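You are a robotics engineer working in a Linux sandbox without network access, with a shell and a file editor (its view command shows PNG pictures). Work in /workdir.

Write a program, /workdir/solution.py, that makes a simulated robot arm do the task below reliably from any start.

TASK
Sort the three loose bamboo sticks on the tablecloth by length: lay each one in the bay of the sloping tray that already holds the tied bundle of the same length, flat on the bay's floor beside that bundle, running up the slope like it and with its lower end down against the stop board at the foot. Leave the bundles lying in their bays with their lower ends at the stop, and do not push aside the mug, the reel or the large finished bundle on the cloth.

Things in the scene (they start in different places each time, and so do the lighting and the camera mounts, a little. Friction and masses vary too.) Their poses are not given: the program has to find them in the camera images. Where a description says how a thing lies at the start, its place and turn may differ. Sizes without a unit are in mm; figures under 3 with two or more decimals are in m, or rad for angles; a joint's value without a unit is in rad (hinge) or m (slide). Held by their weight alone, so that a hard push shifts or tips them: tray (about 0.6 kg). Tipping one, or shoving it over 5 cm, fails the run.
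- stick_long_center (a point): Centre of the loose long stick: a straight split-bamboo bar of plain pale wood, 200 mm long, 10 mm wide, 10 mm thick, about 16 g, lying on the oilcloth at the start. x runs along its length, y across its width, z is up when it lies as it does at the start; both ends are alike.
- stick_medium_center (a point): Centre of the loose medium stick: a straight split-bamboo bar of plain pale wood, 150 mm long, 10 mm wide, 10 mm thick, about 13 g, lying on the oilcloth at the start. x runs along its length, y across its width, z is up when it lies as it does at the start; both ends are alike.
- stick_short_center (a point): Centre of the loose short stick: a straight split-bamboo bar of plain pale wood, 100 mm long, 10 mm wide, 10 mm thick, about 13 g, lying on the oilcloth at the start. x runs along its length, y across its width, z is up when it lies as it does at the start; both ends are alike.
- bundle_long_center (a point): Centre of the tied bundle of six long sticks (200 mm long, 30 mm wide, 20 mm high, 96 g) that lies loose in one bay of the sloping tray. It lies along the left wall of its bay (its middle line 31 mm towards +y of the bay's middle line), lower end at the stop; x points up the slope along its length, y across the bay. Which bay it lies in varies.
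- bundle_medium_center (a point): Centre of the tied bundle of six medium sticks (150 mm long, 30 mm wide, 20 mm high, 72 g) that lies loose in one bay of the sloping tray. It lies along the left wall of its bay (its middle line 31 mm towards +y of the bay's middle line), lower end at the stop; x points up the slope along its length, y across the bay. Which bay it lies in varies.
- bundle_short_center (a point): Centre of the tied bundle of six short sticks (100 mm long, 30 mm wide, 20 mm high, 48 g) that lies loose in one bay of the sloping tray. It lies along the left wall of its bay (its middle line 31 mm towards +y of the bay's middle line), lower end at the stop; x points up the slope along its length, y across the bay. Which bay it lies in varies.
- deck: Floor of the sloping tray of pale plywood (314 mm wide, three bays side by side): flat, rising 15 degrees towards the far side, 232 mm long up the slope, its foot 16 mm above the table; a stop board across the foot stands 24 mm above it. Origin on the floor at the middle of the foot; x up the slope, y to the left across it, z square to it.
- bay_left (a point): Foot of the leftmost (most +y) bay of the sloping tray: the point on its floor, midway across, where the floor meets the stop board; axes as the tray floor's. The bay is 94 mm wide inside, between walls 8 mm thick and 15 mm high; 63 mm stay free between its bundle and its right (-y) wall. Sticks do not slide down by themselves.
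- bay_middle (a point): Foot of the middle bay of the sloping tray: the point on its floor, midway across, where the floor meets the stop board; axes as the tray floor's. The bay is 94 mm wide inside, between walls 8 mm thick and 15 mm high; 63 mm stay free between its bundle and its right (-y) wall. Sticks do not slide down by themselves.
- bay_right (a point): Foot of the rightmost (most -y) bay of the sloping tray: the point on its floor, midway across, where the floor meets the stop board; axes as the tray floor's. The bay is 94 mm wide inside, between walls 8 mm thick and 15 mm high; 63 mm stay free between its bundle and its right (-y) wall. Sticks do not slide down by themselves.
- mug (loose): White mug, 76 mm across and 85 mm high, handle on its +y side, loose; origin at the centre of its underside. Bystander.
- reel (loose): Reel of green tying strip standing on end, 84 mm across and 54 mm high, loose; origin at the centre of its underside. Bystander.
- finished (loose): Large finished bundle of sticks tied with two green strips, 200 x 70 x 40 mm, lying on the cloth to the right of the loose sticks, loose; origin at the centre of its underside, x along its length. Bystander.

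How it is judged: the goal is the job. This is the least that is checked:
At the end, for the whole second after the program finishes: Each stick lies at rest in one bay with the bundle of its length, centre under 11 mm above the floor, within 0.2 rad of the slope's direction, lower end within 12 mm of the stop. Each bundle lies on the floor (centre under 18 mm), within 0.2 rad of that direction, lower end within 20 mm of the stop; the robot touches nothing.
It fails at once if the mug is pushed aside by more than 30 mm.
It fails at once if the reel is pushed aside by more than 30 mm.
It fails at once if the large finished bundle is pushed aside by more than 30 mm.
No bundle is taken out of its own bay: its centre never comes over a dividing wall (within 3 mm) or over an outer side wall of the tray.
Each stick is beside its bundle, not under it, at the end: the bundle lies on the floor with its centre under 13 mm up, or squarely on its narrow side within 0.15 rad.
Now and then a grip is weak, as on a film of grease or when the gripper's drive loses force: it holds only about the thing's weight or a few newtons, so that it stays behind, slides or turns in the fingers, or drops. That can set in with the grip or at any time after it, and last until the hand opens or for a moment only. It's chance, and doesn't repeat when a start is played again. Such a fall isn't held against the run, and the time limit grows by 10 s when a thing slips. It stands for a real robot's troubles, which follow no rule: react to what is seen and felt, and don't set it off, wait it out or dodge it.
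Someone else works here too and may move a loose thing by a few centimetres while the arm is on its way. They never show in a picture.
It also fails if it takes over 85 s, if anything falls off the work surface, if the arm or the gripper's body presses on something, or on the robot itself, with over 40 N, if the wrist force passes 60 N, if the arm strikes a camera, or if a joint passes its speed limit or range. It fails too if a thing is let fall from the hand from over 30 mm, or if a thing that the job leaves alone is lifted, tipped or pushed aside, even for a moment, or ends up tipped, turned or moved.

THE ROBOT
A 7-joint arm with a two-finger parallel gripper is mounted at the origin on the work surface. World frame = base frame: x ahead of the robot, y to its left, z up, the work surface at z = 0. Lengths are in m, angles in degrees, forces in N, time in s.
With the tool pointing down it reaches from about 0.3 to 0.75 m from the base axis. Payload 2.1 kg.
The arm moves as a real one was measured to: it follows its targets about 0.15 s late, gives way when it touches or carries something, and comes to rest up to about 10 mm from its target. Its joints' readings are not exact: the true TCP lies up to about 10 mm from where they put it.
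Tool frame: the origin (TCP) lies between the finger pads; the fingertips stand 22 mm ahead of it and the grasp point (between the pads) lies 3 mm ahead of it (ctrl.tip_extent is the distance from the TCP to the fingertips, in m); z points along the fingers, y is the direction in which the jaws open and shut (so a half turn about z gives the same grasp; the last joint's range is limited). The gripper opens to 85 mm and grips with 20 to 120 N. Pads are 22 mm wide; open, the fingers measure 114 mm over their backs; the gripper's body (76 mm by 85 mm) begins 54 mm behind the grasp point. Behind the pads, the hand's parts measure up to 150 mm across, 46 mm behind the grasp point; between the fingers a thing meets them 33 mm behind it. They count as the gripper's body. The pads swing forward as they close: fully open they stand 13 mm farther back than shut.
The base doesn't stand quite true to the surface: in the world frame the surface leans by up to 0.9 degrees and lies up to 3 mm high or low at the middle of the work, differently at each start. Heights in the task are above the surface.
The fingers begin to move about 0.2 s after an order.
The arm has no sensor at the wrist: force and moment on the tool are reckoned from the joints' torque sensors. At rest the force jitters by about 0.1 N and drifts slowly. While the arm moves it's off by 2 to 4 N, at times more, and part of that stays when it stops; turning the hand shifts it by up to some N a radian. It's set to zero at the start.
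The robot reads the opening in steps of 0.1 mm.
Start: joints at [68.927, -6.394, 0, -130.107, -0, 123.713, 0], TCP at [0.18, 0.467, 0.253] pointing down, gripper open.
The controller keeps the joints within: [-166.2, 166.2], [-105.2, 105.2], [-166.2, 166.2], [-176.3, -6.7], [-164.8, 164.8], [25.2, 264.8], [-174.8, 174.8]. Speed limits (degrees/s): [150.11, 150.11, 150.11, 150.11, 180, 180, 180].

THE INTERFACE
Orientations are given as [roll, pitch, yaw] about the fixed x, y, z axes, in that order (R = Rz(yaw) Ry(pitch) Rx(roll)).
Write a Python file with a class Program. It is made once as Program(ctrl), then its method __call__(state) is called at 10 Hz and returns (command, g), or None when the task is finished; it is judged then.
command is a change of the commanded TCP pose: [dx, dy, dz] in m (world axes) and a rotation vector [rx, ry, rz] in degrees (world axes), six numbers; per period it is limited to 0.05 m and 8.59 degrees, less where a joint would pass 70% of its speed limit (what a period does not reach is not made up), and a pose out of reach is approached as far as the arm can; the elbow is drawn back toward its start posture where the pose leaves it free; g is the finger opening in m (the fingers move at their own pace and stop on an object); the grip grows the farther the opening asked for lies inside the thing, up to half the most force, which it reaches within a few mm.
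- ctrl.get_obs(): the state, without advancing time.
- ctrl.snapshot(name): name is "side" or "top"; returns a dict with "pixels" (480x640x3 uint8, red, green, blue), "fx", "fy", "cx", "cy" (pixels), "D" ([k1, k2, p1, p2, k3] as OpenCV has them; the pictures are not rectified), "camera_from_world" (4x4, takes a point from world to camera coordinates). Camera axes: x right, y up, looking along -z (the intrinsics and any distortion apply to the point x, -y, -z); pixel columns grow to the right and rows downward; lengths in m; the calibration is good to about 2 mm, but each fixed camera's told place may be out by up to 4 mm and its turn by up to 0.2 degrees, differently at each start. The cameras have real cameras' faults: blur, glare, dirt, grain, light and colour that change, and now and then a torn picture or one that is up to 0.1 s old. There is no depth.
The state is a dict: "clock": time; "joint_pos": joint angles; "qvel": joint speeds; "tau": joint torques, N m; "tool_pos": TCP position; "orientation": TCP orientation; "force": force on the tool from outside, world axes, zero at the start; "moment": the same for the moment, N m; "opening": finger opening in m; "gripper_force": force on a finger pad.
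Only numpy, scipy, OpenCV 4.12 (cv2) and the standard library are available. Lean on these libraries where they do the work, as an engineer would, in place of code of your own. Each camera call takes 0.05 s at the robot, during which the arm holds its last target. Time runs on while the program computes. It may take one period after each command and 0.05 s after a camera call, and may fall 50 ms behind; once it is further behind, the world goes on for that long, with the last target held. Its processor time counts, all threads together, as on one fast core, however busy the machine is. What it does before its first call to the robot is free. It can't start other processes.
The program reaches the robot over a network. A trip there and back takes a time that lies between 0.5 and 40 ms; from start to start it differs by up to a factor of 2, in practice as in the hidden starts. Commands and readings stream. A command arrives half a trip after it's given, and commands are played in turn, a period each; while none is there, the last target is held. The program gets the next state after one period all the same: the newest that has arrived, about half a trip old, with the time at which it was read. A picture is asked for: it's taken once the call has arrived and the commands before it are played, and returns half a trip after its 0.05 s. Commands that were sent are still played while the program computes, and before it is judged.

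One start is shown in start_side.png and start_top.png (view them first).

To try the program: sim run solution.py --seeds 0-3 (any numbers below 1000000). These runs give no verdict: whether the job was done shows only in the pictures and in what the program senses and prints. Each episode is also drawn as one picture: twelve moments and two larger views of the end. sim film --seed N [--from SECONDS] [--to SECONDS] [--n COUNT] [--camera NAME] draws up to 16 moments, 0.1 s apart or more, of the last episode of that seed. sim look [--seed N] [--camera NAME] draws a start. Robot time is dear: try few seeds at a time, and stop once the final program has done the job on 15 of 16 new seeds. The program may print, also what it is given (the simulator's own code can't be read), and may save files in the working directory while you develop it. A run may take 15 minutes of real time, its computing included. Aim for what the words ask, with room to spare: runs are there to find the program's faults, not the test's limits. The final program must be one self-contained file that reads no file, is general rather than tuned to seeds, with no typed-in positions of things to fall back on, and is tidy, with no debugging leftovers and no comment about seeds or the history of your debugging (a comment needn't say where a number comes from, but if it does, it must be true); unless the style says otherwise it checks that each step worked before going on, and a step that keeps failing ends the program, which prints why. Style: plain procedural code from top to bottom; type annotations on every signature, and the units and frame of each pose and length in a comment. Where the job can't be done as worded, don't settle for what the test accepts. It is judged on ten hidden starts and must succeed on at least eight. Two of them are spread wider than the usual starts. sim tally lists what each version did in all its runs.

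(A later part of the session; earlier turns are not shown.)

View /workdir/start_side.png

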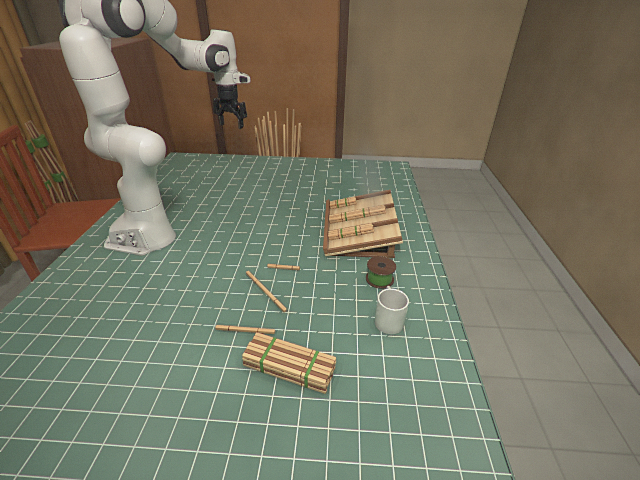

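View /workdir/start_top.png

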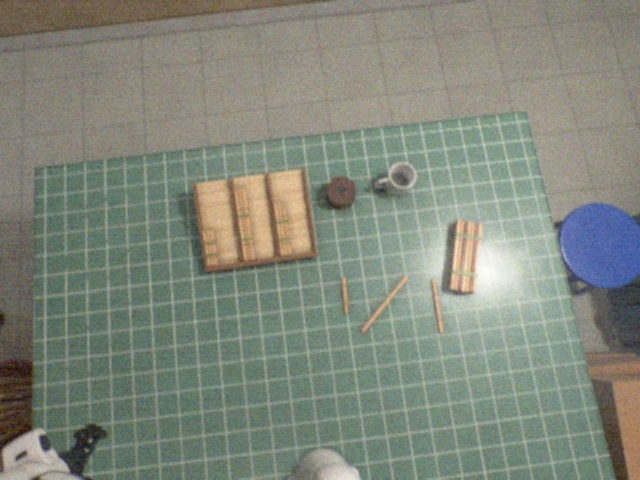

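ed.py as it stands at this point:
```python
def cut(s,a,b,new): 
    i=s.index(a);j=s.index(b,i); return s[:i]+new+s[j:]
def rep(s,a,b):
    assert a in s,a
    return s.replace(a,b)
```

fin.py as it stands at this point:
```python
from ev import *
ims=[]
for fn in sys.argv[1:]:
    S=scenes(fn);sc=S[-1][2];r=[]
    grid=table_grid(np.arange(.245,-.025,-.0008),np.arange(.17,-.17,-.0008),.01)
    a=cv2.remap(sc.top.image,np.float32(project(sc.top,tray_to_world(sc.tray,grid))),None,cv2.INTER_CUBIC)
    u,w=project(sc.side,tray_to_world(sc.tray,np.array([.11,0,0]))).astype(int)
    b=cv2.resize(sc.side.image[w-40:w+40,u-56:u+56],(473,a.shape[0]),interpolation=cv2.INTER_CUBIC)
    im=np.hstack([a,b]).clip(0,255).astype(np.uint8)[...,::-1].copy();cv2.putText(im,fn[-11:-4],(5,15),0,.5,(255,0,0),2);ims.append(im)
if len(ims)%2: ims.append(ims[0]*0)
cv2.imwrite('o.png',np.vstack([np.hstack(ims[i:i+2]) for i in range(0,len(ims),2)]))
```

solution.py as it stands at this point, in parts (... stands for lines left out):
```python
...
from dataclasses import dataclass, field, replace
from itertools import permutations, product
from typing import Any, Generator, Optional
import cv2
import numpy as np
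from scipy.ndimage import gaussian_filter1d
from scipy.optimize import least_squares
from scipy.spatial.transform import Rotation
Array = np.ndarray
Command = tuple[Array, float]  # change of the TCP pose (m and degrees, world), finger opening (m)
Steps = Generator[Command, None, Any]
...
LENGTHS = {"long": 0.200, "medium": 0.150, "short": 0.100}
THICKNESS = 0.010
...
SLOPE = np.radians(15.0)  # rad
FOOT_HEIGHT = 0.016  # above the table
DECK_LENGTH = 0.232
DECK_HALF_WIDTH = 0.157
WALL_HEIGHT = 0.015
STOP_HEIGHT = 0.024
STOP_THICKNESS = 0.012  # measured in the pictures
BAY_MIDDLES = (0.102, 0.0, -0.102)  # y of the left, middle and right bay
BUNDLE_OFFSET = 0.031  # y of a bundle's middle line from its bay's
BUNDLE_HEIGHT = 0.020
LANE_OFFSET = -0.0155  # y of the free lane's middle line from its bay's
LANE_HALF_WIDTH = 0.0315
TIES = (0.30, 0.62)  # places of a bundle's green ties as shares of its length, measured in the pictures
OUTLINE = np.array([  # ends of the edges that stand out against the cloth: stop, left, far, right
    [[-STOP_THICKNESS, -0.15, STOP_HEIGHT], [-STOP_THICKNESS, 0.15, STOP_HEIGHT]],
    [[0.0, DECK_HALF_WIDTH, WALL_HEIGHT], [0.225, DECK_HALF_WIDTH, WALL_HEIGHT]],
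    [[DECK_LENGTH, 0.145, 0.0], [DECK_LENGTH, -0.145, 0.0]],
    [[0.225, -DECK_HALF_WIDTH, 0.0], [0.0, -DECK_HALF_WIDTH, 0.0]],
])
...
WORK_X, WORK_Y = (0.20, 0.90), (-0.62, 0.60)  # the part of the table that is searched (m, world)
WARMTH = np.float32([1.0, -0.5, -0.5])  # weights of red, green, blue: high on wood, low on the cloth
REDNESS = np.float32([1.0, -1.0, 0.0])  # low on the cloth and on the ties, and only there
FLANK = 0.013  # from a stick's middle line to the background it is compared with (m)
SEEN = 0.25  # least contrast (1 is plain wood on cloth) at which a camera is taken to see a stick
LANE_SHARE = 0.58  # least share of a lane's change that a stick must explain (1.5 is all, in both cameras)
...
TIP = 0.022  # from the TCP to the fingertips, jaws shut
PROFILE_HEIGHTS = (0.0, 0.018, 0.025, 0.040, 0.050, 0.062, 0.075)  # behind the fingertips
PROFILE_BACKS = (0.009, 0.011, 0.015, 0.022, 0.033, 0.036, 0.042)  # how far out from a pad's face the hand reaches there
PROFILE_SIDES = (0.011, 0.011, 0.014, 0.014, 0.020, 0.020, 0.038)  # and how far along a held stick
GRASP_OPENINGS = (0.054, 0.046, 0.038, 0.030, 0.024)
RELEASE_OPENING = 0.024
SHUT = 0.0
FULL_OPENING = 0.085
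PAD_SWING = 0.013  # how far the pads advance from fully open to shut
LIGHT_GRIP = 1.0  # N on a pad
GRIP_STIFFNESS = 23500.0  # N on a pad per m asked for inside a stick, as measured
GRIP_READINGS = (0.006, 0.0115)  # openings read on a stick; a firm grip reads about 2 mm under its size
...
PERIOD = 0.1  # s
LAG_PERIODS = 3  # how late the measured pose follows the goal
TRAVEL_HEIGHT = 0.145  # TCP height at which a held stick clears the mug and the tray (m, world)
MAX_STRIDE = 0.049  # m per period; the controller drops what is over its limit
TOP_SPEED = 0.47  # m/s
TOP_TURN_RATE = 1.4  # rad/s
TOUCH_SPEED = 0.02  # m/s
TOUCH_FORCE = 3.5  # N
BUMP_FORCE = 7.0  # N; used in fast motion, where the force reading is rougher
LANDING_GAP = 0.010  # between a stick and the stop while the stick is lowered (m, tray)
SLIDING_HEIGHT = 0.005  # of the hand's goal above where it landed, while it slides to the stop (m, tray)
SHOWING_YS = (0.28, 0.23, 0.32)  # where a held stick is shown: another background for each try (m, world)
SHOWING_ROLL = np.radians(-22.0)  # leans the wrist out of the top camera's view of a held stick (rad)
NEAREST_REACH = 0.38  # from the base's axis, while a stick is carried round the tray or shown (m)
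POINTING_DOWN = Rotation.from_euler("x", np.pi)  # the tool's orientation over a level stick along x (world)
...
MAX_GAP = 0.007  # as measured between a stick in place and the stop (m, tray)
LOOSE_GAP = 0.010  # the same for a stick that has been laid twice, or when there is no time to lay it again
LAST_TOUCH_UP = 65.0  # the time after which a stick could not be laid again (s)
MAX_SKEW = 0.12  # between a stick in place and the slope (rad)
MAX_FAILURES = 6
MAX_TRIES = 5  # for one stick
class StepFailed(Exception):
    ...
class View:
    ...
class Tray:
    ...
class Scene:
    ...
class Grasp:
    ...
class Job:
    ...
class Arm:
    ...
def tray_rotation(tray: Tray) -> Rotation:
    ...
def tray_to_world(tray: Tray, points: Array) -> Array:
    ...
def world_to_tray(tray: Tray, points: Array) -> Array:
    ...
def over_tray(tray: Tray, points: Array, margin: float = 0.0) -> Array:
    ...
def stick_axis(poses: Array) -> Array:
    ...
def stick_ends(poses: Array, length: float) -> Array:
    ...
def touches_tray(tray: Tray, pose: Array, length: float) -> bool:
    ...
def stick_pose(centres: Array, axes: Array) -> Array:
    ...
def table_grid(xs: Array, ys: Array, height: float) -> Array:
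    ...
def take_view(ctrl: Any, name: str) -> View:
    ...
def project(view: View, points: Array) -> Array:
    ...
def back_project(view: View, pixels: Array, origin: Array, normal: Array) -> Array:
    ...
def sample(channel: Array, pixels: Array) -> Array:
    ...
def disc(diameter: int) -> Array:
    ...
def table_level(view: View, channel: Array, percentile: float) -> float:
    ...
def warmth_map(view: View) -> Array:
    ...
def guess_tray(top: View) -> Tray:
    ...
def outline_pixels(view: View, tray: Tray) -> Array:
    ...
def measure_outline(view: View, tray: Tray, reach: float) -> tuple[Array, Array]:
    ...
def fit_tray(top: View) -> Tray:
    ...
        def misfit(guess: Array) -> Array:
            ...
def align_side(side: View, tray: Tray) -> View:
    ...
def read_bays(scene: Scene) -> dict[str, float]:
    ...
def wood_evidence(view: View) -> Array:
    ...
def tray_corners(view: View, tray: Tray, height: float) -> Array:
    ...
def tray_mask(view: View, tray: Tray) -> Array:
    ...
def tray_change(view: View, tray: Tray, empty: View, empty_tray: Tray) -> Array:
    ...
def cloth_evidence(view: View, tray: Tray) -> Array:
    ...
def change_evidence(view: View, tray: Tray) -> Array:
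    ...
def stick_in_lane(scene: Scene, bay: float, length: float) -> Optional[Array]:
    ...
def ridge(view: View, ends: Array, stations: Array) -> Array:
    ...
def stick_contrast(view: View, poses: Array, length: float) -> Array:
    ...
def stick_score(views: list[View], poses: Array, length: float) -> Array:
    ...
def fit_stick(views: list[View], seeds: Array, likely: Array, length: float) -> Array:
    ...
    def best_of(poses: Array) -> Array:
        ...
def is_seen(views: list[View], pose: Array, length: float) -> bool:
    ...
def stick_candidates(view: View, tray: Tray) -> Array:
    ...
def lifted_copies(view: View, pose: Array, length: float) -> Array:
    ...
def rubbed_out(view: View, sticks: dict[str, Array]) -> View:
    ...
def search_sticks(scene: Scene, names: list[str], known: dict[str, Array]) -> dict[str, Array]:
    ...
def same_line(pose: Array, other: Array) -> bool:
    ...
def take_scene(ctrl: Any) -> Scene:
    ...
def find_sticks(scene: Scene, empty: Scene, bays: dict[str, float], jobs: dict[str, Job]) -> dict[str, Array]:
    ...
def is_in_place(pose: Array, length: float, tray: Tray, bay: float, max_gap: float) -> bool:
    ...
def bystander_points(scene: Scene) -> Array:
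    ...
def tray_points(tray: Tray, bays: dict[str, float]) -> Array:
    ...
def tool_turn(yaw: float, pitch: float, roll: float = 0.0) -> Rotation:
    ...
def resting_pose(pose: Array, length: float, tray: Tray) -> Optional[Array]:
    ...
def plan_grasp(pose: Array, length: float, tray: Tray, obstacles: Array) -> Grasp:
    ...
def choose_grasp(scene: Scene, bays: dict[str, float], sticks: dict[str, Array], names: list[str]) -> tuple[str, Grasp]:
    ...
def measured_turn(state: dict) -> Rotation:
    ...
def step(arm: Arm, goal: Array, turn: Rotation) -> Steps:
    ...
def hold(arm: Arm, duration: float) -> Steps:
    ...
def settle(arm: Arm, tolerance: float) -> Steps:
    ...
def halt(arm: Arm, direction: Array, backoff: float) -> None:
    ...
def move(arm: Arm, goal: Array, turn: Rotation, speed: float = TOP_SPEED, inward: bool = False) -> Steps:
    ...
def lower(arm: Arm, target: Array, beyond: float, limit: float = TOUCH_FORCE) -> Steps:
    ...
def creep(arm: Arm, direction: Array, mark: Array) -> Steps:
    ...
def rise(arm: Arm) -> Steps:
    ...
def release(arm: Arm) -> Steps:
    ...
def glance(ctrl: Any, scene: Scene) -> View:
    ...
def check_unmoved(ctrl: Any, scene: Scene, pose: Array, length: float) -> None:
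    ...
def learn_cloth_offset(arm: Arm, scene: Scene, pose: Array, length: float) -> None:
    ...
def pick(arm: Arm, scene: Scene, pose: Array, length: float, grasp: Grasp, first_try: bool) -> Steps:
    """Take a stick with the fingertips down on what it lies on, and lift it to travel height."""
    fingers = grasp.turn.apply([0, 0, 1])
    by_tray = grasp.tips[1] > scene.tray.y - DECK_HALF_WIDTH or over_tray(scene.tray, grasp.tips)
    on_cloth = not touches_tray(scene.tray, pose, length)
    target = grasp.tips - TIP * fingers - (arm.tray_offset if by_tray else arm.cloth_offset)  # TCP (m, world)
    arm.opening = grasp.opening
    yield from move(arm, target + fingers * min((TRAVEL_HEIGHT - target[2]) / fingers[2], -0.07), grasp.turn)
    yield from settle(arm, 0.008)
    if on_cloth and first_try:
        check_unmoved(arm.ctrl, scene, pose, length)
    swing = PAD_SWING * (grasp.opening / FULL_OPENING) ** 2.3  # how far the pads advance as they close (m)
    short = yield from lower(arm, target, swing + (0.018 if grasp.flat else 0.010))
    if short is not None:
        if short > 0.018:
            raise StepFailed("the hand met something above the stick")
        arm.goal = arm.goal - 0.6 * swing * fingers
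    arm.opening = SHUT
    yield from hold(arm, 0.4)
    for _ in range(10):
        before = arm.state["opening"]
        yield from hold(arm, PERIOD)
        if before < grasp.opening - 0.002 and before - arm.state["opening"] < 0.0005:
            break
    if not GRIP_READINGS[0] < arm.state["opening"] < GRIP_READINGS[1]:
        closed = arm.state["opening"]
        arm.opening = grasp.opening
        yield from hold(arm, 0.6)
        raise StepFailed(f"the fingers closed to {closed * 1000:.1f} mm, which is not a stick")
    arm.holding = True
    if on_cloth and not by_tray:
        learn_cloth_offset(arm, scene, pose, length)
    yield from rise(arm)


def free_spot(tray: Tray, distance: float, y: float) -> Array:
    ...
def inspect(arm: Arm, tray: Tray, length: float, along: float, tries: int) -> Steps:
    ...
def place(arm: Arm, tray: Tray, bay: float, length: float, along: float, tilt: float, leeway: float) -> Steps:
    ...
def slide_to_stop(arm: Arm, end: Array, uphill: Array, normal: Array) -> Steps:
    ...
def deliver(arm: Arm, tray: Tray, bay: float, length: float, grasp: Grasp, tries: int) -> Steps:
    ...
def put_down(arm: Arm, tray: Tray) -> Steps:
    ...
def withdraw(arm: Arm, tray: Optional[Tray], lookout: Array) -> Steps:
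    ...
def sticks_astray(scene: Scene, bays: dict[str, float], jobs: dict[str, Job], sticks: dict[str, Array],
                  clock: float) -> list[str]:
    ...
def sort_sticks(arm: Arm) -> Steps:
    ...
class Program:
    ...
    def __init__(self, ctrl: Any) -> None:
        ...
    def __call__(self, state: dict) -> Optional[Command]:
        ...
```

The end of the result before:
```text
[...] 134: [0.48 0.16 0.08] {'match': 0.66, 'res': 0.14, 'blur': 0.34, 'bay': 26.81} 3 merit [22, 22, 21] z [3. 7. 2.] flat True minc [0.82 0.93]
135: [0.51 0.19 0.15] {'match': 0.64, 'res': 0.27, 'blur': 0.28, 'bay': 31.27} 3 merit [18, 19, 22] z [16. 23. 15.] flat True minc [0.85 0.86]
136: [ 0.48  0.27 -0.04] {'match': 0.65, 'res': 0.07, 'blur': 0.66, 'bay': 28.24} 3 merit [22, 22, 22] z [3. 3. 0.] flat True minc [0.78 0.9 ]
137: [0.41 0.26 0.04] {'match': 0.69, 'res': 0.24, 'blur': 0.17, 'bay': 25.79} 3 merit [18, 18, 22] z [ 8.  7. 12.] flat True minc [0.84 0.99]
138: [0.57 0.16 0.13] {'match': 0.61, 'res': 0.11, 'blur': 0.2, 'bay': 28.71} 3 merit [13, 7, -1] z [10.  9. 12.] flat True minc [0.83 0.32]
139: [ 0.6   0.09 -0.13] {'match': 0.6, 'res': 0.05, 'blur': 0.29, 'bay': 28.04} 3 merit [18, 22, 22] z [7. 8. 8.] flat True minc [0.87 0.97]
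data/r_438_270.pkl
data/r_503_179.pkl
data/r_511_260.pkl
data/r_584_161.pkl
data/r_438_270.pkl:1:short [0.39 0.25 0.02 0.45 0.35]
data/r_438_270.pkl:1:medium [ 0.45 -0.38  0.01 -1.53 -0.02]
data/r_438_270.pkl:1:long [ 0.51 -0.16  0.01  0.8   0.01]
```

```bash
cd /workdir && python3 - <<'E'
from ed import *
s=open('solution.py').read()
s=rep(s,"        if short > 0.018:\n","        if short > (0.024 if on_cloth else 0.018):\n")
open('solution.py','w').write(s)
E
mv data/r_*.pkl data/old/; cat solution.py part_dev.py > dev.py; for s in 138 132 116 139; do sim run dev.py --seeds $s; done
```

```text
seed 138: ran (57.67 s, 1.79 s of it while the program computed)
  peaks (forces smoothed over 0.04 s; joint_speed as a share of its limit): {'wrist_N': 17.3, 'joint_speed': 0.57}
  printed:
    0.0 grasp medium [ 0.537 -0.33   0.   ] 0.038 -0.0 0.014
    5.7 touch early by 3.2
    6.3 cloth offset [-1.1  5.4 -0. ]
    10.0 inspect tray [571.  157.3   7.7] along -7.1 tilt -2.1 eye [ 0.1 -0.9 -0.5]
    13.7 touch early by 0.5
    18.6  in tray 0.15 [[-2.0, -8.0], [148.0, -11.0]] True
    18.6 grasp short [ 0.542 -0.029  0.   ] 0.03 -0.0 0.0076
    23.7 touch early by 1.5
    24.2 cloth offset [-3.3  3.  -0. ]
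    27.5 inspect tray [571.1 157.5   7.7] along -8.1 tilt -0.3 eye [ 0.3 -2.1  0.5]
    31.3 touch early by 3.1
    36.5  in tray 0.15 [[-2.0, -7.0], [148.0, -10.0]] True
    36.5  in tray 0.1 [[-2.0, -3.0], [98.0, -5.0]] True
    36.5 grasp long [ 0.591 -0.363 -0.   ] 0.024 0.01 -0.0017
    42.2 touch early by 4.9
    42.7 cloth offset [-3.8  4.4 -0. ]
    46.6 inspect tray [571.2 157.3   7.7] along -11.9 tilt -1.8 eye [ 0.2 -1.4 -1. ]
    50.5 touch early by 0.6
    55.8  in tray 0.2 [[-3.0, -2.0], [197.0, -6.0]] True
    55.8  in tray 0.15 [[-2.0, -8.0], [148.0, -8.0]] True
    55.8  in tray 0.1 [[-3.0, -4.0], [97.0, -6.0]] True
    Done: the three sticks are in their bays.
    tray shift [ 0.2 -0.1  0.1]
    /workdir/data/r_570_157.pkl
seed 138 drawn, picture: /workdir/pics/film_72_138.png
1 run
seed 132: ran (57.93 s, 1.57 s of it while the program computed)
  peaks (forces smoothed over 0.04 s; joint_speed as a share of its limit): {'wrist_N': 10.82, 'joint_speed': 0.59}
  printed:
    0.0 grasp long [ 0.493 -0.275 -0.   ] 0.054 -0.0 0.022
    5.3 touch early by 3.6
    6.0 cloth offset [-2.5  1.  -0. ]
    10.0 inspect tray [537.7 176.3   6.7] along -8.4 tilt -2.6 eye [ 0.1 -0.6 -3.7]
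    13.7 touch early by 4.3
    18.7  in tray 0.2 [[-1.0, -6.0], [199.0, -6.0]] True
    18.7 grasp medium [ 0.628 -0.251  0.   ] 0.03 -0.0 0.01
    24.2 touch early by 8.3
    24.7 cloth offset [ 0.7  1.5 -0. ]
    28.5 inspect tray [537.7 176.5   6.6] along -0.1 tilt -0.1 eye [ 0.1 -1.1 -3.7]
    32.4 touch early by 4.2
    37.7  in tray 0.2 [[-1.0, -1.0], [199.0, -1.0]] True
    37.7  in tray 0.15 [[-2.0, -1.0], [148.0, -4.0]] True
    37.7 grasp short [ 0.644 -0.109 -0.   ] 0.054 0.02 0.0061
    42.9 touch early by 4.9
    43.6 cloth offset [ 0.7  1.5 -0. ]
    47.3 inspect tray [538.4 176.1   6.7] along -7.3 tilt -2.5 eye [-0.   0.1 -6.2]
    51.0 touch early by 0.6
    56.0  in tray 0.2 [[-1.0, -0.0], [199.0, -0.0]] True
    56.0  in tray 0.15 [[-1.0, 2.0], [149.0, -1.0]] True
    56.0  in tray 0.1 [[4.0, -2.0], [104.0, -4.0]] True
    Done: the three sticks are in their bays.
    tray shift [-0.   0.1  0.2]
    /workdir/data/r_537_176.pkl
seed 132 drawn, picture: /workdir/pics/film_73_132.png
1 run
seed 116: ran (57.7 s, 1.62 s of it while the program computed)
  peaks (forces smoothed over 0.04 s; joint_speed as a share of its limit): {'wrist_N': 13.33, 'joint_speed': 0.56}
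  printed:
    0.0 grasp short [ 0.463 -0.162  0.   ] 0.054 -0.0 0.022
    5.0 touch early by 1.6
    5.7 cloth offset [-6.   0.6 -0. ]
    9.8 inspect tray [554.6 186.2   7.6] along -12.5 tilt -0.8 eye [-0.6  4.3 -8.9]
    13.5 touch early by -0.3
    18.2  in tray 0.1 [[-2.0, 1.0], [98.0, 1.0]] True
    18.2 grasp medium [ 0.536 -0.025  0.   ] 0.054 -0.0 0.022
    23.2 touch early by 3.0
    23.9 cloth offset [-7.6  5.3 -0. ]
    27.1 inspect tray [554.5 186.4   7.5] along -13.9 tilt -1.7 eye [-0.7  4.8 -8.4]
    31.1 touch early by -0.2
    36.2  in tray 0.15 [[-1.0, 1.0], [149.0, 1.0]] True
    36.2  in tray 0.1 [[-2.0, 1.0], [98.0, 1.0]] True
    36.2 grasp long [ 0.457 -0.35   0.   ] 0.054 -0.0 0.022
    41.9 touch early by 2.3
    42.6 cloth offset [-7.9  7.8 -0. ]
    46.4 inspect tray [554.8 186.5   7.5] along -15.5 tilt -1.6 eye [-0.7  5.  -8.9]
    50.6 touch early by -0.7
    55.8  in tray 0.2 [[-2.0, 4.0], [198.0, 0.0]] True
    55.8  in tray 0.15 [[-1.0, 1.0], [149.0, 1.0]] True
    55.8  in tray 0.1 [[-3.0, 1.0], [97.0, 1.0]] True
    Done: the three sticks are in their bays.
    tray shift [ 1.  -0.   0.1]
    /workdir/data/r_553_186.pkl
seed 116 drawn, picture: /workdir/pics/film_74_116.png
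1 run
seed 139: ran (69.06 s, 2.06 s of it while the program computed)
  peaks (forces smoothed over 0.04 s; joint_speed as a share of its limit): {'wrist_N': 16.99, 'joint_speed': 0.62}
  printed:
    0.0 grasp short [ 0.403 -0.211 -0.   ] 0.054 -0.0 0.022
    5.4 touch early by 1.7
    6.1 cloth offset [-1.3  1.3 -0. ]
    10.0 inspect tray [601.6  92.8  -7.2] along -9.3 tilt -2.1 eye [ 0.  -0.2 -5.9]
    13.9 touch early by 1.1
    19.1  in tray 0.1 [[-1.0, -6.0], [99.0, -10.0]] True
    19.1 grasp long [ 0.616 -0.316  0.   ] 0.054 -0.0 0.022
    24.9 touch early by 1.2
    25.6 cloth offset [ 3.   2.6 -0. ]
    29.5 inspect tray [601.9  92.9  -7.3] along -3.0 tilt -0.3 eye [ 0.1 -0.1 -6.4]
    33.7 touch early by 0.2
    39.2  in tray 0.2 [[-1.0, 1.0], [199.0, -7.0]] True
    39.2  in tray 0.1 [[-1.0, -6.0], [99.0, -10.0]] True
    39.2 grasp medium [ 0.545 -0.124  0.   ] 0.054 -0.0 0.0186
    44.4 touch early by 2.2
    45.1 cloth offset [ 3.2  3.4 -0. ]
    At 45.9 s, the stick slipped out of the fingers.
    49.3  in tray 0.2 [[-1.0, 1.0], [199.0, -7.0]] True
    49.3  in tray 0.1 [[-1.0, -6.0], [99.0, -10.0]] True
    49.3 grasp medium [ 0.515 -0.118  0.   ] 0.054 0.03 0.0184
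    54.3 touch early by 2.2
    55.0 cloth offset [ 3.   2.6 -0. ]
    58.3 inspect tray [602.   92.8  -7.2] along -2.4 tilt -1.9 eye [-0.1 -0.4 -6.9]
    62.0 touch early by 1.2
    67.0  in tray 0.2 [[-1.0, 0.0], [199.0, -8.0]] True
    67.0  in tray 0.15 [[0.0, -7.0], [150.0, -10.0]] True
    67.0  in tray 0.1 [[-1.0, -6.0], [99.0, -10.0]] True
    Done: the three sticks are in their bays.
    tray shift [0.2 0.1 0. ]
    /workdir/data/r_601_92.pkl
seed 139 drawn, picture: /workdir/pics/film_75_139.png
1 run
```

View /workdir/pics/film_72_138.png

```bash
cd /workdir && sim tally | tail -3; python3 fin.py data/r_*.pkl
```

View /workdir/o.png

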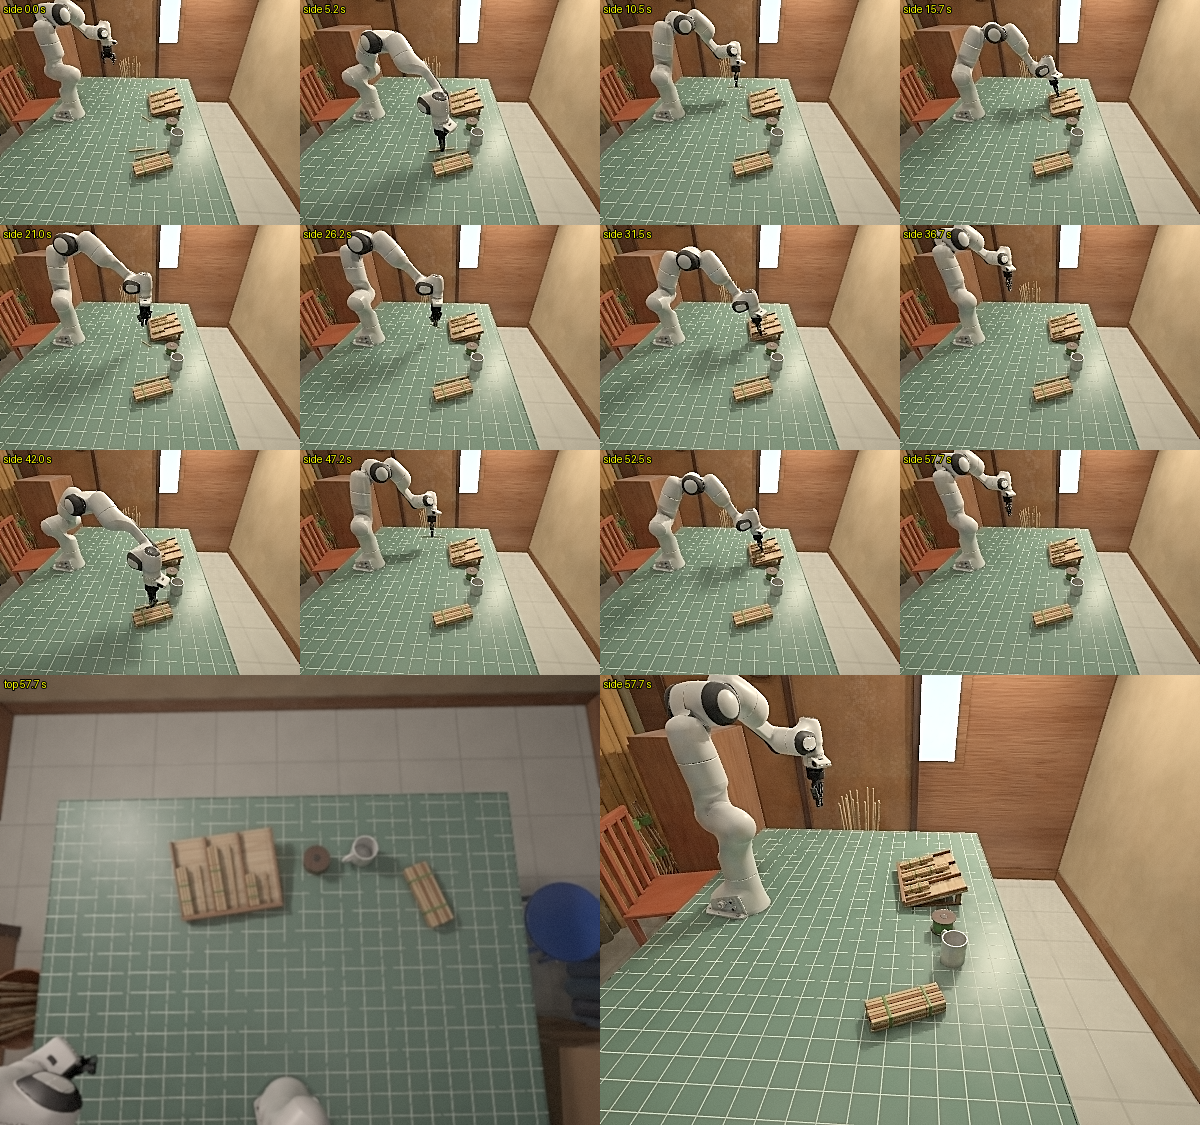

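```text
version 9, grab.py: 40 runs, on seeds 100-139; peak wrist force 0 N, highest fall 0 mm, largest shift of a thing to be left alone 0 mm
version 10, dev.py: 4 runs, on seeds 116,132,138-139; peak wrist force 17 N, highest fall 2 mm, largest shift of a thing to be left alone 0 mm
The program as it stands hasn't run.
```

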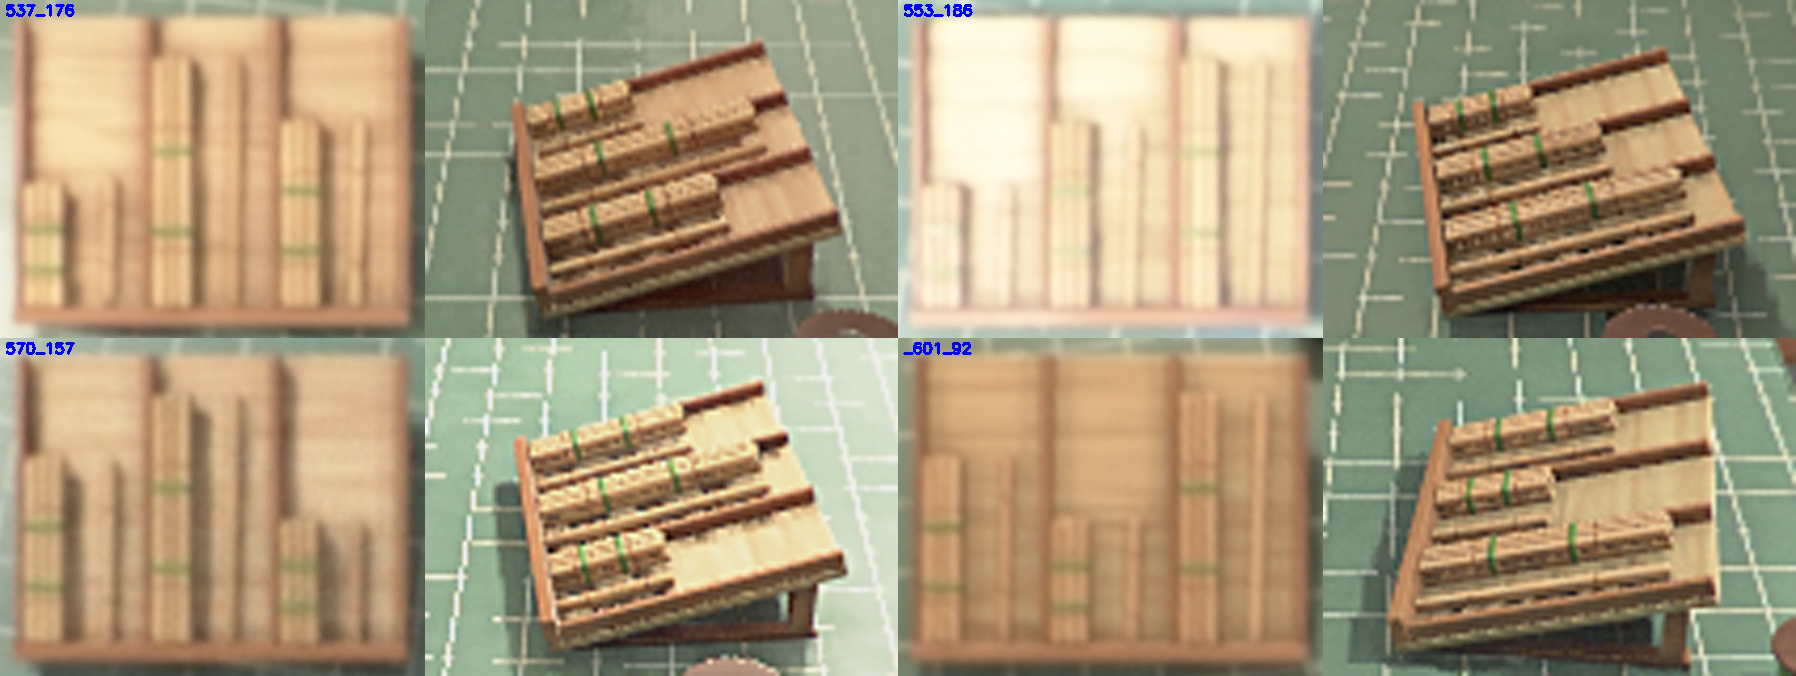

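```bash
cd /workdir && cat show.py; python3 show.py data/r_537_176.pkl 50.5 54.6; python3 show.py data/r_537_176.pkl 32.2 35.6
```

```bash
cd /workdir && (cat solution.py part_dev.py part_fault.py; echo "MODES={26:0,25:0,17:1,16:2,27:3}") > dev.py; sim run dev.py --seeds 1-2
```

```text
import pickle,numpy as np,sys
from scipy.spatial.transform import Rotation as Rot
np.set_printoptions(precision=1,suppress=True,linewidth=200)
log,rec=pickle.load(open(sys.argv[1],'rb'))
a,b=float(sys.argv[2]),float(sys.argv[3])
for tag,st,p,q,trim,o in log:
    if a<=st['clock']<=b:
        R=Rot.from_quat(q)
        print(f"{st['clock']:.1f} {tag[-26:]:26s}",st['tool_pos']*1e3,'e',R.inv().apply(p-st['tool_pos'])*1e3,'F',R.inv().apply(st['force']),round(o*1e3,1),round(st['opening']*1e3,1),round(st['gripper_force'],1))
50.5 deliver/place/lower        [567.2 266.7  62.9] e [-2.2  0.2  8.2] F [1.1 2.1 0.6] 0.0 7.9 61.3
50.6 deliver/place/lower        [567.2 266.6  60.9] e [-2.2  0.2  8.2] F [ 1.   1.2 -0.2] 0.0 7.9 61.3
50.7 deliver/place/lower        [567.3 266.6  59. ] e [-2.1  0.1  8.3] F [0.5 1.2 0.4] 0.0 7.9 61.3
50.8 deliver/place/lower        [567.3 266.6  57. ] e [-2.   0.1  8.4] F [1.  1.8 0.9] 0.0 7.9 61.3
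50.9 deliver/place/lower        [567.7 266.7  56.1] e [-2.6  0.2  9.4] F [-0.6  0.9 -3.5] 0.0 7.9 61.9
51.0 r/place/slide_to_stop/hold [567.7 266.8  56.1] e [-0.3  0.3 -0.1] F [-0.1  1.  -4.5] 9.8 7.9 62.0
51.1 r/place/slide_to_stop/hold [567.7 266.8  56.1] e [-0.3  0.3 -0.1] F [-0.1  1.1 -5.1] 9.8 7.9 62.1
51.2 /place/slide_to_stop/creep [567.9 267.   56.3] e [-0.5  0.5 -1.9] F [0.7 0.4 1.1] 9.8 7.9 61.3
51.3 /place/slide_to_stop/creep [568.5 267.2  56.8] e [-1.1  0.6 -3.6] F [0.7 1.2 1.3] 9.8 9.8 6.1
51.4 /place/slide_to_stop/creep [568.8 267.2  57.1] e [-1.4  0.6 -5.5] F [0.3 1.5 1.5] 9.8 9.8 6.1
51.5 /place/slide_to_stop/creep [569.1 267.5  57.3] e [-1.7  0.8 -7.3] F [0.1 1.7 1.8] 9.8 9.8 6.1
51.6 /place/slide_to_stop/creep [569.3 267.9  57.6] e [-1.9  1.2 -9.1] F [-0.3  2.   1.5] 9.8 9.8 6.1
51.7 /place/slide_to_stop/creep [569.4 268.3  57.9] e [ -2.1   1.5 -10.9] F [-1.1  2.1  1.1] 9.8 9.8 6.1
51.8 r/place/slide_to_stop/hold [569.7 268.6  58.9] e [-3.1  1.8 -0.1] F [-0.7  1.5  1.4] 9.8 9.8 6.1
51.9 /place/slide_to_stop/creep [570.4 269.   60.7] e [-6.3  2.2 -1.6] F [0.5 1.2 0.3] 10.0 9.8 6.1
52.0 /place/slide_to_stop/creep [570.6 268.8  61.2] e [-8.5  1.9 -1.3] F [1.5 1.7 1.2] 10.0 9.8 6.1
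52.1 /place/slide_to_stop/creep [569.  267.6  59.7] e [-8.5  0.9 -2.3] F [1.3 1.7 0.4] 10.0 9.8 6.1
52.2 /place/slide_to_stop/creep [566.7 266.8  57.8] e [-7.6  0.4 -3.4] F [ 1.1  1.  -0.2] 10.0 10.0 0.1
52.3 /place/slide_to_stop/creep [564.6 266.4  56.2] e [-7.1  0.3 -4.4] F [ 0.7  2.2 -2.7] 10.0 10.0 0.0
52.4 /place/slide_to_stop/creep [562.8 266.3  55.2] e [-7.1  0.3 -4.9] F [ 1.5  1.3 -1.6] 10.0 10.0 0.0
52.5 /place/slide_to_stop/creep [561.1 266.   55.1] e [-7.5  0.3 -4.5] F [ 1.1  0.7 -1.6] 10.0 10.0 0.0
52.6 /place/slide_to_stop/creep [559.2 265.7  55.8] e [-7.8  0.2 -3.4] F [ 1.1  1.4 -1. ] 10.0 10.0 0.0
52.7 /place/slide_to_stop/creep [557.  265.4  56.7] e [-8.   0.1 -2. ] F [1.5 2.5 0.8] 10.0 10.0 0.0
52.8 /place/slide_to_stop/creep [554.7 265.   57.4] e [-8.  -0.  -0.7] F [0.  2.5 1.9] 10.0 10.0 0.0
52.9 deliver/place/release/hold [552.4 264.6  57.6] e [-0.2 -0.2  4.4] F [0.7 1.  0.6] 24.0 10.0 0.0
53.0 deliver/place/release/hold [550.3 264.2  57.4] e [ 1.9 -0.3  4.9] F [0.5 0.9 0.7] 24.0 10.0 0.0
53.1 deliver/place/release/hold [549.9 263.9  57.2] e [ 2.4 -0.5  4.8] F [ 1.6  0.7 -0.2] 24.0 10.0 0.1
53.2 deliver/place/release/hold [550.6 263.2  57.4] e [ 1.8 -1.4  4.8] F [ 1.3  1.6 -0.4] 24.0 22.0 0.0
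53.3 withdraw/rise              [550.9 262.7  57.5] e [ 1.4 -1.8  1.9] F [ 0.5  1.7 -0.3] 24.0 24.0 0.0
53.4 withdraw/rise              [551.  262.7  57.6] e [ 1.4 -1.8 -3.1] F [-0.3  2.2 -0.2] 24.0 24.0 0.0
53.5 withdraw/rise              [551.3 263.2  57.9] e [ 1.  -1.4 -9.9] F [-1.   1.6  0.6] 24.0 24.0 0.0
53.6 withdraw/rise              [552.1 264.6  59.4] e [ -0.4  -0.1 -17.7] F [-0.2  0.8  0.2] 24.0 24.0 0.0
53.7 withdraw/rise/move         [553.4 266.6  63.8] e [ -3.1   1.8 -17. ] F [0.5 2.  0.6] 24.0 24.0 0.0
53.8 withdraw/rise/move         [555.4 269.2  71.7] e [ -7.7   4.1 -19.2] F [-0.   1.9  1.2] 24.0 24.0 0.0
53.9 withdraw/rise/move         [555.4 270.2  79.2] e [-10.1   5.1 -27. ] F [0.1 0.4 1.1] 24.0 24.0 0.0
54.0 withdraw/rise/move         [552.8 269.2  84.6] e [ -9.1   4.3 -39.2] F [ 1.5 -0.2  0.3] 24.0 24.0 0.0
54.1 withdraw/rise/move         [549.5 267.9  92.5] e [ -8.2   3.5 -45.7] F [0.3 0.4 2. ] 24.0 24.0 0.0
54.2 withdraw/rise/move         [545.6 267.1 106.2] e [ -8.5   3.1 -40.4] F [0.4 1.  2.3] 24.0 24.0 0.0
54.3 withdraw/rise/move         [540.2 265.7 123.7] e [ -8.5   2.4 -25. ] F [0.  1.6 1.2] 24.0 24.0 0.0
54.4 withdraw/move              [533.3 263.3 139. ] e [ -8.6  -3.6 -10.3] F [1.4 0.5 1.6] 24.0 24.0 0.0
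54.5 withdraw/move              [526.7 260.1 147.1] e [-11.3 -19.   -6.5] F [ 2.6 -0.5 -1.8] 24.0 24.0 0.0
32.2 deliver/place/lower        [628.2  69.2  68.2] e [-2.6 -0.6  5.8] F [-0.1  0.5 -0.6] 0.0 7.9 62.3
32.3 deliver/place/lower        [628.3  69.2  67.4] e [-2.9 -0.6  7. ] F [ 0.   0.5 -4.1] 0.0 7.9 62.7
32.4 r/place/slide_to_stop/hold [628.3  69.2  67.3] e [-1.4 -0.6 -0.3] F [-0.4  0.3 -6.3] 9.8 7.9 62.9
32.5 r/place/slide_to_stop/hold [628.3  69.3  67.3] e [-1.4 -0.6 -0.3] F [-0.9  0.4 -8.5] 9.8 7.9 63.2
32.6 /place/slide_to_stop/creep [628.4  69.3  67.3] e [-1.5 -0.6 -2.3] F [-0.9  0.8 -6.9] 9.8 7.9 63.0
32.7 /place/slide_to_stop/creep [628.5  69.4  67.4] e [-1.6 -0.5 -4.3] F [ 0.2  0.3 -2.7] 9.8 9.8 5.5
32.8 /place/slide_to_stop/creep [628.5  69.5  67.4] e [-1.7 -0.4 -6.3] F [ 0.   1.1 -2.7] 9.8 9.8 5.4
32.9 /place/slide_to_stop/creep [628.5  69.7  67.4] e [-1.7 -0.2 -8.3] F [-0.4  1.1 -2.5] 9.8 9.8 5.4
33.0 /place/slide_to_stop/creep [628.6  69.8  67.6] e [ -1.9  -0.1 -10.1] F [-0.7  1.5 -2.4] 9.8 9.8 5.4
33.1 /place/slide_to_stop/creep [629.   70.1  68.6] e [ -2.5   0.2 -11.3] F [-0.7  0.9 -0.8] 9.8 9.8 5.3
33.2 r/place/slide_to_stop/hold [629.7  70.3  70.3] e [-3.7  0.3 -0. ] F [ 0.7  1.5 -0.3] 9.8 9.8 5.3
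33.3 /place/slide_to_stop/creep [630.1  70.4  72.2] e [-6.6  0.3 -0.8] F [ 1.1  0.6 -0.2] 10.0 9.8 5.3
33.4 /place/slide_to_stop/creep [629.2  70.1  72.2] e [-7.6  0.2 -0.6] F [1.6 1.6 0. ] 10.0 9.8 5.3
33.5 /place/slide_to_stop/creep [626.6  69.7  70. ] e [-6.5  0.  -2. ] F [ 1.7  2.  -1.6] 10.0 9.8 5.3
33.6 /place/slide_to_stop/creep [624.2  69.4  68. ] e [-5.7 -0.  -3.3] F [ 1.1  2.8 -0.8] 10.0 9.9 0.5
33.7 /place/slide_to_stop/creep [622.4  69.2  66.6] e [-5.5 -0.  -4.2] F [2.3 2.4 0.8] 10.0 9.9 0.5
33.8 /place/slide_to_stop/creep [620.7  69.   66.1] e [-5.7 -0.  -4.2] F [2.4 2.7 1.4] 10.0 9.9 0.5
33.9 /place/slide_to_stop/creep [618.8  68.8  66.4] e [-6.  -0.  -3.5] F [2.2 0.5 0.5] 10.0 9.9 0.5
34.0 /place/slide_to_stop/creep [616.8  68.5  67.2] e [-6.2  0.  -2.2] F [ 2.   0.9 -0.2] 10.0 9.9 0.5
34.1 /place/slide_to_stop/creep [614.5  68.3  67.9] e [-6.2  0.  -0.9] F [ 2.2  0.2 -0.3] 10.0 9.9 0.5
34.2 deliver/place/release/hold [613.1  68.2  68.9] e [-0.   0.1  4.4] F [ 2.9 -0.1 -0.3] 24.0 9.9 0.4
34.3 deliver/place/release/hold [611.5  68.   69.2] e [1.5 0.1 5.2] F [ 2.2 -0.8  0.4] 24.0 9.9 0.4
34.4 deliver/place/release/hold [611.1  68.   69.1] e [1.9 0.1 5.2] F [ 1.  -0.5  0.5] 24.0 9.9 0.4
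34.5 deliver/place/release/hold [611.1  67.8  69. ] e [ 1.9 -0.   5.2] F [ 0.5 -0.3  1.2] 24.0 22.0 0.0
34.6 withdraw/rise              [611.1  67.8  69. ] e [ 2.  -0.1  2.2] F [ 0.4 -0.2  0.8] 24.0 24.0 0.0
34.7 withdraw/rise              [611.1  67.7  69. ] e [ 2.  -0.1 -2.8] F [0.1 0.3 0.5] 24.0 24.0 0.0
34.8 withdraw/rise              [611.2  67.8  69.1] e [ 1.8 -0.1 -9.8] F [-0.2  0.8  0.9] 24.0 24.0 0.0
34.9 withdraw/rise              [612.3  68.   70.5] e [  0.4  -0.  -17.8] F [-0.7  0.4  1.2] 24.0 24.0 0.0
35.0 withdraw/rise/move         [614.3  68.2  74.9] e [ -2.7  -0.1 -16.5] F [-0.6 -1.   0.4] 24.0 24.0 0.0
35.1 withdraw/rise/move         [617.4  68.4  83.1] e [ -7.9  -0.2 -16.8] F [-0.3  1.9 -1. ] 24.0 24.0 0.0
35.2 withdraw/rise/move         [618.   68.4  90.7] e [-10.4  -0.3 -22. ] F [1.7 0.1 0.6] 24.0 24.0 0.0
35.3 withdraw/rise/move         [615.7  68.1  95.6] e [ -9.4  -0.3 -31.5] F [1.5 0.6 0.1] 24.0 24.0 0.0
35.4 withdraw/rise/move         [612.8  67.6 101.9] e [ -8.2  -0.5 -37. ] F [2.7 1.5 2.1] 24.0 24.0 0.0
35.5 withdraw/rise/move         [609.8  66.9 112.9] e [ -8.2  -0.8 -32.9] F [1.6 0.6 1.1] 24.0 24.0 0.0
```

```text
seed 1: ran (74.43 s, 2.64 s of it while the program computed)
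  peaks (forces smoothed over 0.04 s; joint_speed as a share of its limit): {'wrist_N': 16.65, 'joint_speed': 0.64}
  printed:
    0.0 grasp medium [ 0.426 -0.166  0.   ] 0.054 -0.0 0.022
    5.3 touch early by 1.6
    6.0 cloth offset [-7.2  6.6 -0. ]
    9.8 inspect tray [503.2 179.3   7.7] along -16.5 tilt -2.2 eye [-1.   7.4 -1.4]
    FAULT 1
    13.8 touch early by 1.5
    At 14.2 s, injected.
    17.4  in tray 0.15 [[35.0, 40.0], [136.0, 151.0]] False
    17.4 grasp medium [0.603 0.201 0.068] 0.054 -0.04 0.0172
    22.9 touch early by -12.8
    26.6 inspect tray [509.1 180.2   7.3] along 5.2 tilt -0.7 eye [-1.1  8.2 -1.9]
    30.2 touch early by 3.0
    35.3  in tray 0.15 [[-2.0, -4.0], [148.0, -10.0]] True
    35.3 grasp long [ 0.556 -0.228  0.   ] 0.054 -0.0 0.022
    41.1 touch early by 1.2
    41.8 cloth offset [-7.9  6.8 -0. ]
    45.9 inspect tray [509.6 179.5   7.3] along -16.6 tilt -3.1 eye [-0.9  7.3 -1.3]
    49.6 touch early by 3.1
    54.4  in tray 0.2 [[-3.0, -10.0], [197.0, -14.0]] True
    54.4  in tray 0.15 [[-2.0, -4.0], [148.0, -10.0]] True
    54.4 grasp short [ 0.593 -0.095 -0.   ] 0.054 -0.0 0.022
    59.7 touch early by 1.4
    60.4 cloth offset [-6.4 11.3 -0. ]
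    63.9 inspect tray [509.3 179.4   7.3] along -13.4 tilt -1.0 eye [-1.   8.2 -2.4]
    67.5 touch early by 1.5
    72.4  in tray 0.2 [[-2.0, -9.0], [198.0, -13.0]] True
    72.4  in tray 0.15 [[-2.0, -2.0], [148.0, -8.0]] True
    72.4  in tray 0.1 [[0.0, -1.0], [100.0, -3.0]] True
    Done: the three sticks are in their bays.
    tray shift [ 6.2  0.1 -0.3]
    /workdir/data/r_503_179.pkl
seed 2: ran (85.38 s, 2.42 s of it while the program computed)
  peaks (forces smoothed over 0.04 s; joint_speed as a share of its limit): {'wrist_N': 15.41, 'joint_speed': 0.54}; upsets: ['stick_long was moved 19 mm at 3.9 s']
  printed:
    0.0 grasp short [ 0.444 -0.269 -0.   ] 0.054 -0.0 0.022
    5.8 touch early by -3.2
    6.5 cloth offset [-1.   1.2 -0. ]
    At 7.3 s, the stick slipped out of the fingers.
    11.0 grasp short [ 0.445 -0.271  0.   ] 0.054 -0.0 0.022
    16.6 touch early by -3.2
    17.3 cloth offset [-0.1  0.1 -0. ]
    21.2 inspect tray [585.1 161.3  -7.1] along -10.9 tilt -1.7 eye [ 0.7  5.3 -9.2]
    FAULT 2
    25.0 touch early by -1.4
    At 25.4 s, injected.
    28.6  in tray 0.1 [[85.0, -105.0], [185.0, -113.0]] False
    28.6 grasp short [0.712 0.127 0.051] 0.024 -0.0 0.0025
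    33.4 touch early by -1.2
    36.7 inspect tray [586.3 161.4  -7.1] along -4.9 tilt -0.0 eye [ 0.6  4.7 -9.7]
    40.4 touch early by 0.1
    45.4  in tray 0.1 [[-1.0, -8.0], [99.0, -10.0]] True
    45.4 grasp medium [ 0.589 -0.059 -0.   ] 0.038 -0.04 0.0092
    50.5 touch early by 2.3
    51.1 cloth offset [ 2.1  3.6 -0. ]
    54.3 inspect tray [586.5 161.5  -7.1] along -2.3 tilt -0.4 eye [ 0.9  5.8 -9.7]
    58.7 touch early by -2.7
    63.9  in tray 0.15 [[-2.0, -10.0], [148.0, -10.0]] True
    63.9  in tray 0.1 [[-1.0, -4.0], [99.0, -6.0]] True
    63.9 grasp long [ 0.57  -0.273  0.   ] 0.046 0.07 0.0096
    69.8 touch early by -0.6
    70.4 cloth offset [ 4.6  6.6 -0. ]
    74.2 inspect tray [586.7 161.4  -7.1] along -5.0 tilt -4.4 eye [  0.1   1.6 -13.5]
    78.4 touch early by -5.4
    tray shift [ 1.9 -0.1  0.1]
    /workdir/data/r_584_161.pkl
    83.5  in tray 0.2 [[0.0, -9.0], [200.0, -13.0]] True
    83.5  in tray 0.15 [[-1.0, -8.0], [149.0, -8.0]] True
    83.5  in tray 0.1 [[-1.0, -2.0], [99.0, -2.0]] True
    Done: the three sticks are in their bays.
    tray shift [1.9 0.3 0.1]
    /workdir/data/r_584_161.pkl
seed 1 drawn, picture: /workdir/pics/film_77_1.png
seed 2 drawn, picture: /workdir/pics/film_77_2.png
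2 run
```

```bash
cd /workdir && python3 - <<'E'
import pickle,glob,numpy as np,itertools
for fn in sorted(glob.glob('data/r_*.pkl')+glob.glob('data/old/r_*.pkl')):
    log,rec=pickle.load(open(fn,'rb'))
    out=[]
    for k,g in itertools.groupby(log,lambda l:'slide_to_stop' in l[0]):
        g=list(g)
        if k and len(g)>12:
            f0=[l[1]['gripper_force'] for l in g if abs(l[5]-.0098)<1e-7]
            if f0: out.append('%.1f->%.2f@%.3f'%(f0[-1],np.median([l[1]['gripper_force'] for l in g[-5:]]),g[-1][5]*1e3))
    print(fn,out)
E
```

```text
data/old/r_415_170.pkl ['5.3->0.43@9.983', '5.3->0.62@9.983', '5.3->0.79@9.982']
data/old/r_430_269.pkl ['5.3->0.43@9.983', '5.3->0.57@9.983', '5.7->0.45@9.999']
data/old/r_433_258.pkl ['5.3->0.41@9.984', '5.2->0.51@9.980', '5.5->0.75@9.989']
data/old/r_433_266.pkl ['5.4->1.48@9.985', '5.3->0.40@9.984', '5.3->0.44@9.983']
data/old/r_438_270.pkl ['5.3->0.73@9.983', '5.3->0.40@9.984', '7.9->0.93@10.095']
data/old/r_443_100.pkl ['5.3->0.64@9.984', '5.3->0.45@9.983', '5.3->0.40@9.984']
data/old/r_472_137.pkl ['5.3->0.40@9.984', '5.3->0.41@9.984', '5.3->0.40@9.984']
data/old/r_476_230.pkl ['5.3->0.97@9.984', '5.3->0.41@9.983', '5.3->0.63@9.983']
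data/old/r_482_178.pkl ['5.4->0.35@9.986', '5.5->1.62@9.994', '5.6->0.89@9.996']
data/old/r_494_242.pkl ['5.3->0.43@9.983', '5.2->0.55@9.978', '5.2->0.51@9.979']
data/old/r_503_179.pkl ['5.3->0.44@9.982']
data/old/r_511_260.pkl ['5.3->0.41@9.984', '5.2->0.54@9.980', '5.3->0.76@9.982']
data/old/r_519_278.pkl ['5.2->0.53@9.979', '5.3->0.38@9.984', '5.4->0.41@9.989']
data/old/r_584_161.pkl ['5.4->0.34@9.986', '5.3->0.40@9.983']
data/r_503_179.pkl ['44.0->38.87@10.100', '5.3->0.46@9.982', '5.3->0.42@9.983']
data/r_537_176.pkl ['5.3->0.76@9.983', '5.3->0.50@9.982', '6.1->0.01@10.016']
data/r_553_186.pkl ['5.3->0.42@9.983', '5.3->0.60@9.983', '5.3->0.67@9.984']
data/r_570_157.pkl ['5.3->0.36@9.984', '5.1->0.95@9.976', '6.0->2.04@10.012']
data/r_584_161.pkl ['5.7->0.40@10.000', '5.4->0.26@9.988', '5.2->0.52@9.980']
data/r_601_92.pkl ['5.3->0.39@9.983', '5.3->0.62@9.982', '5.8->0.10@10.004']
```

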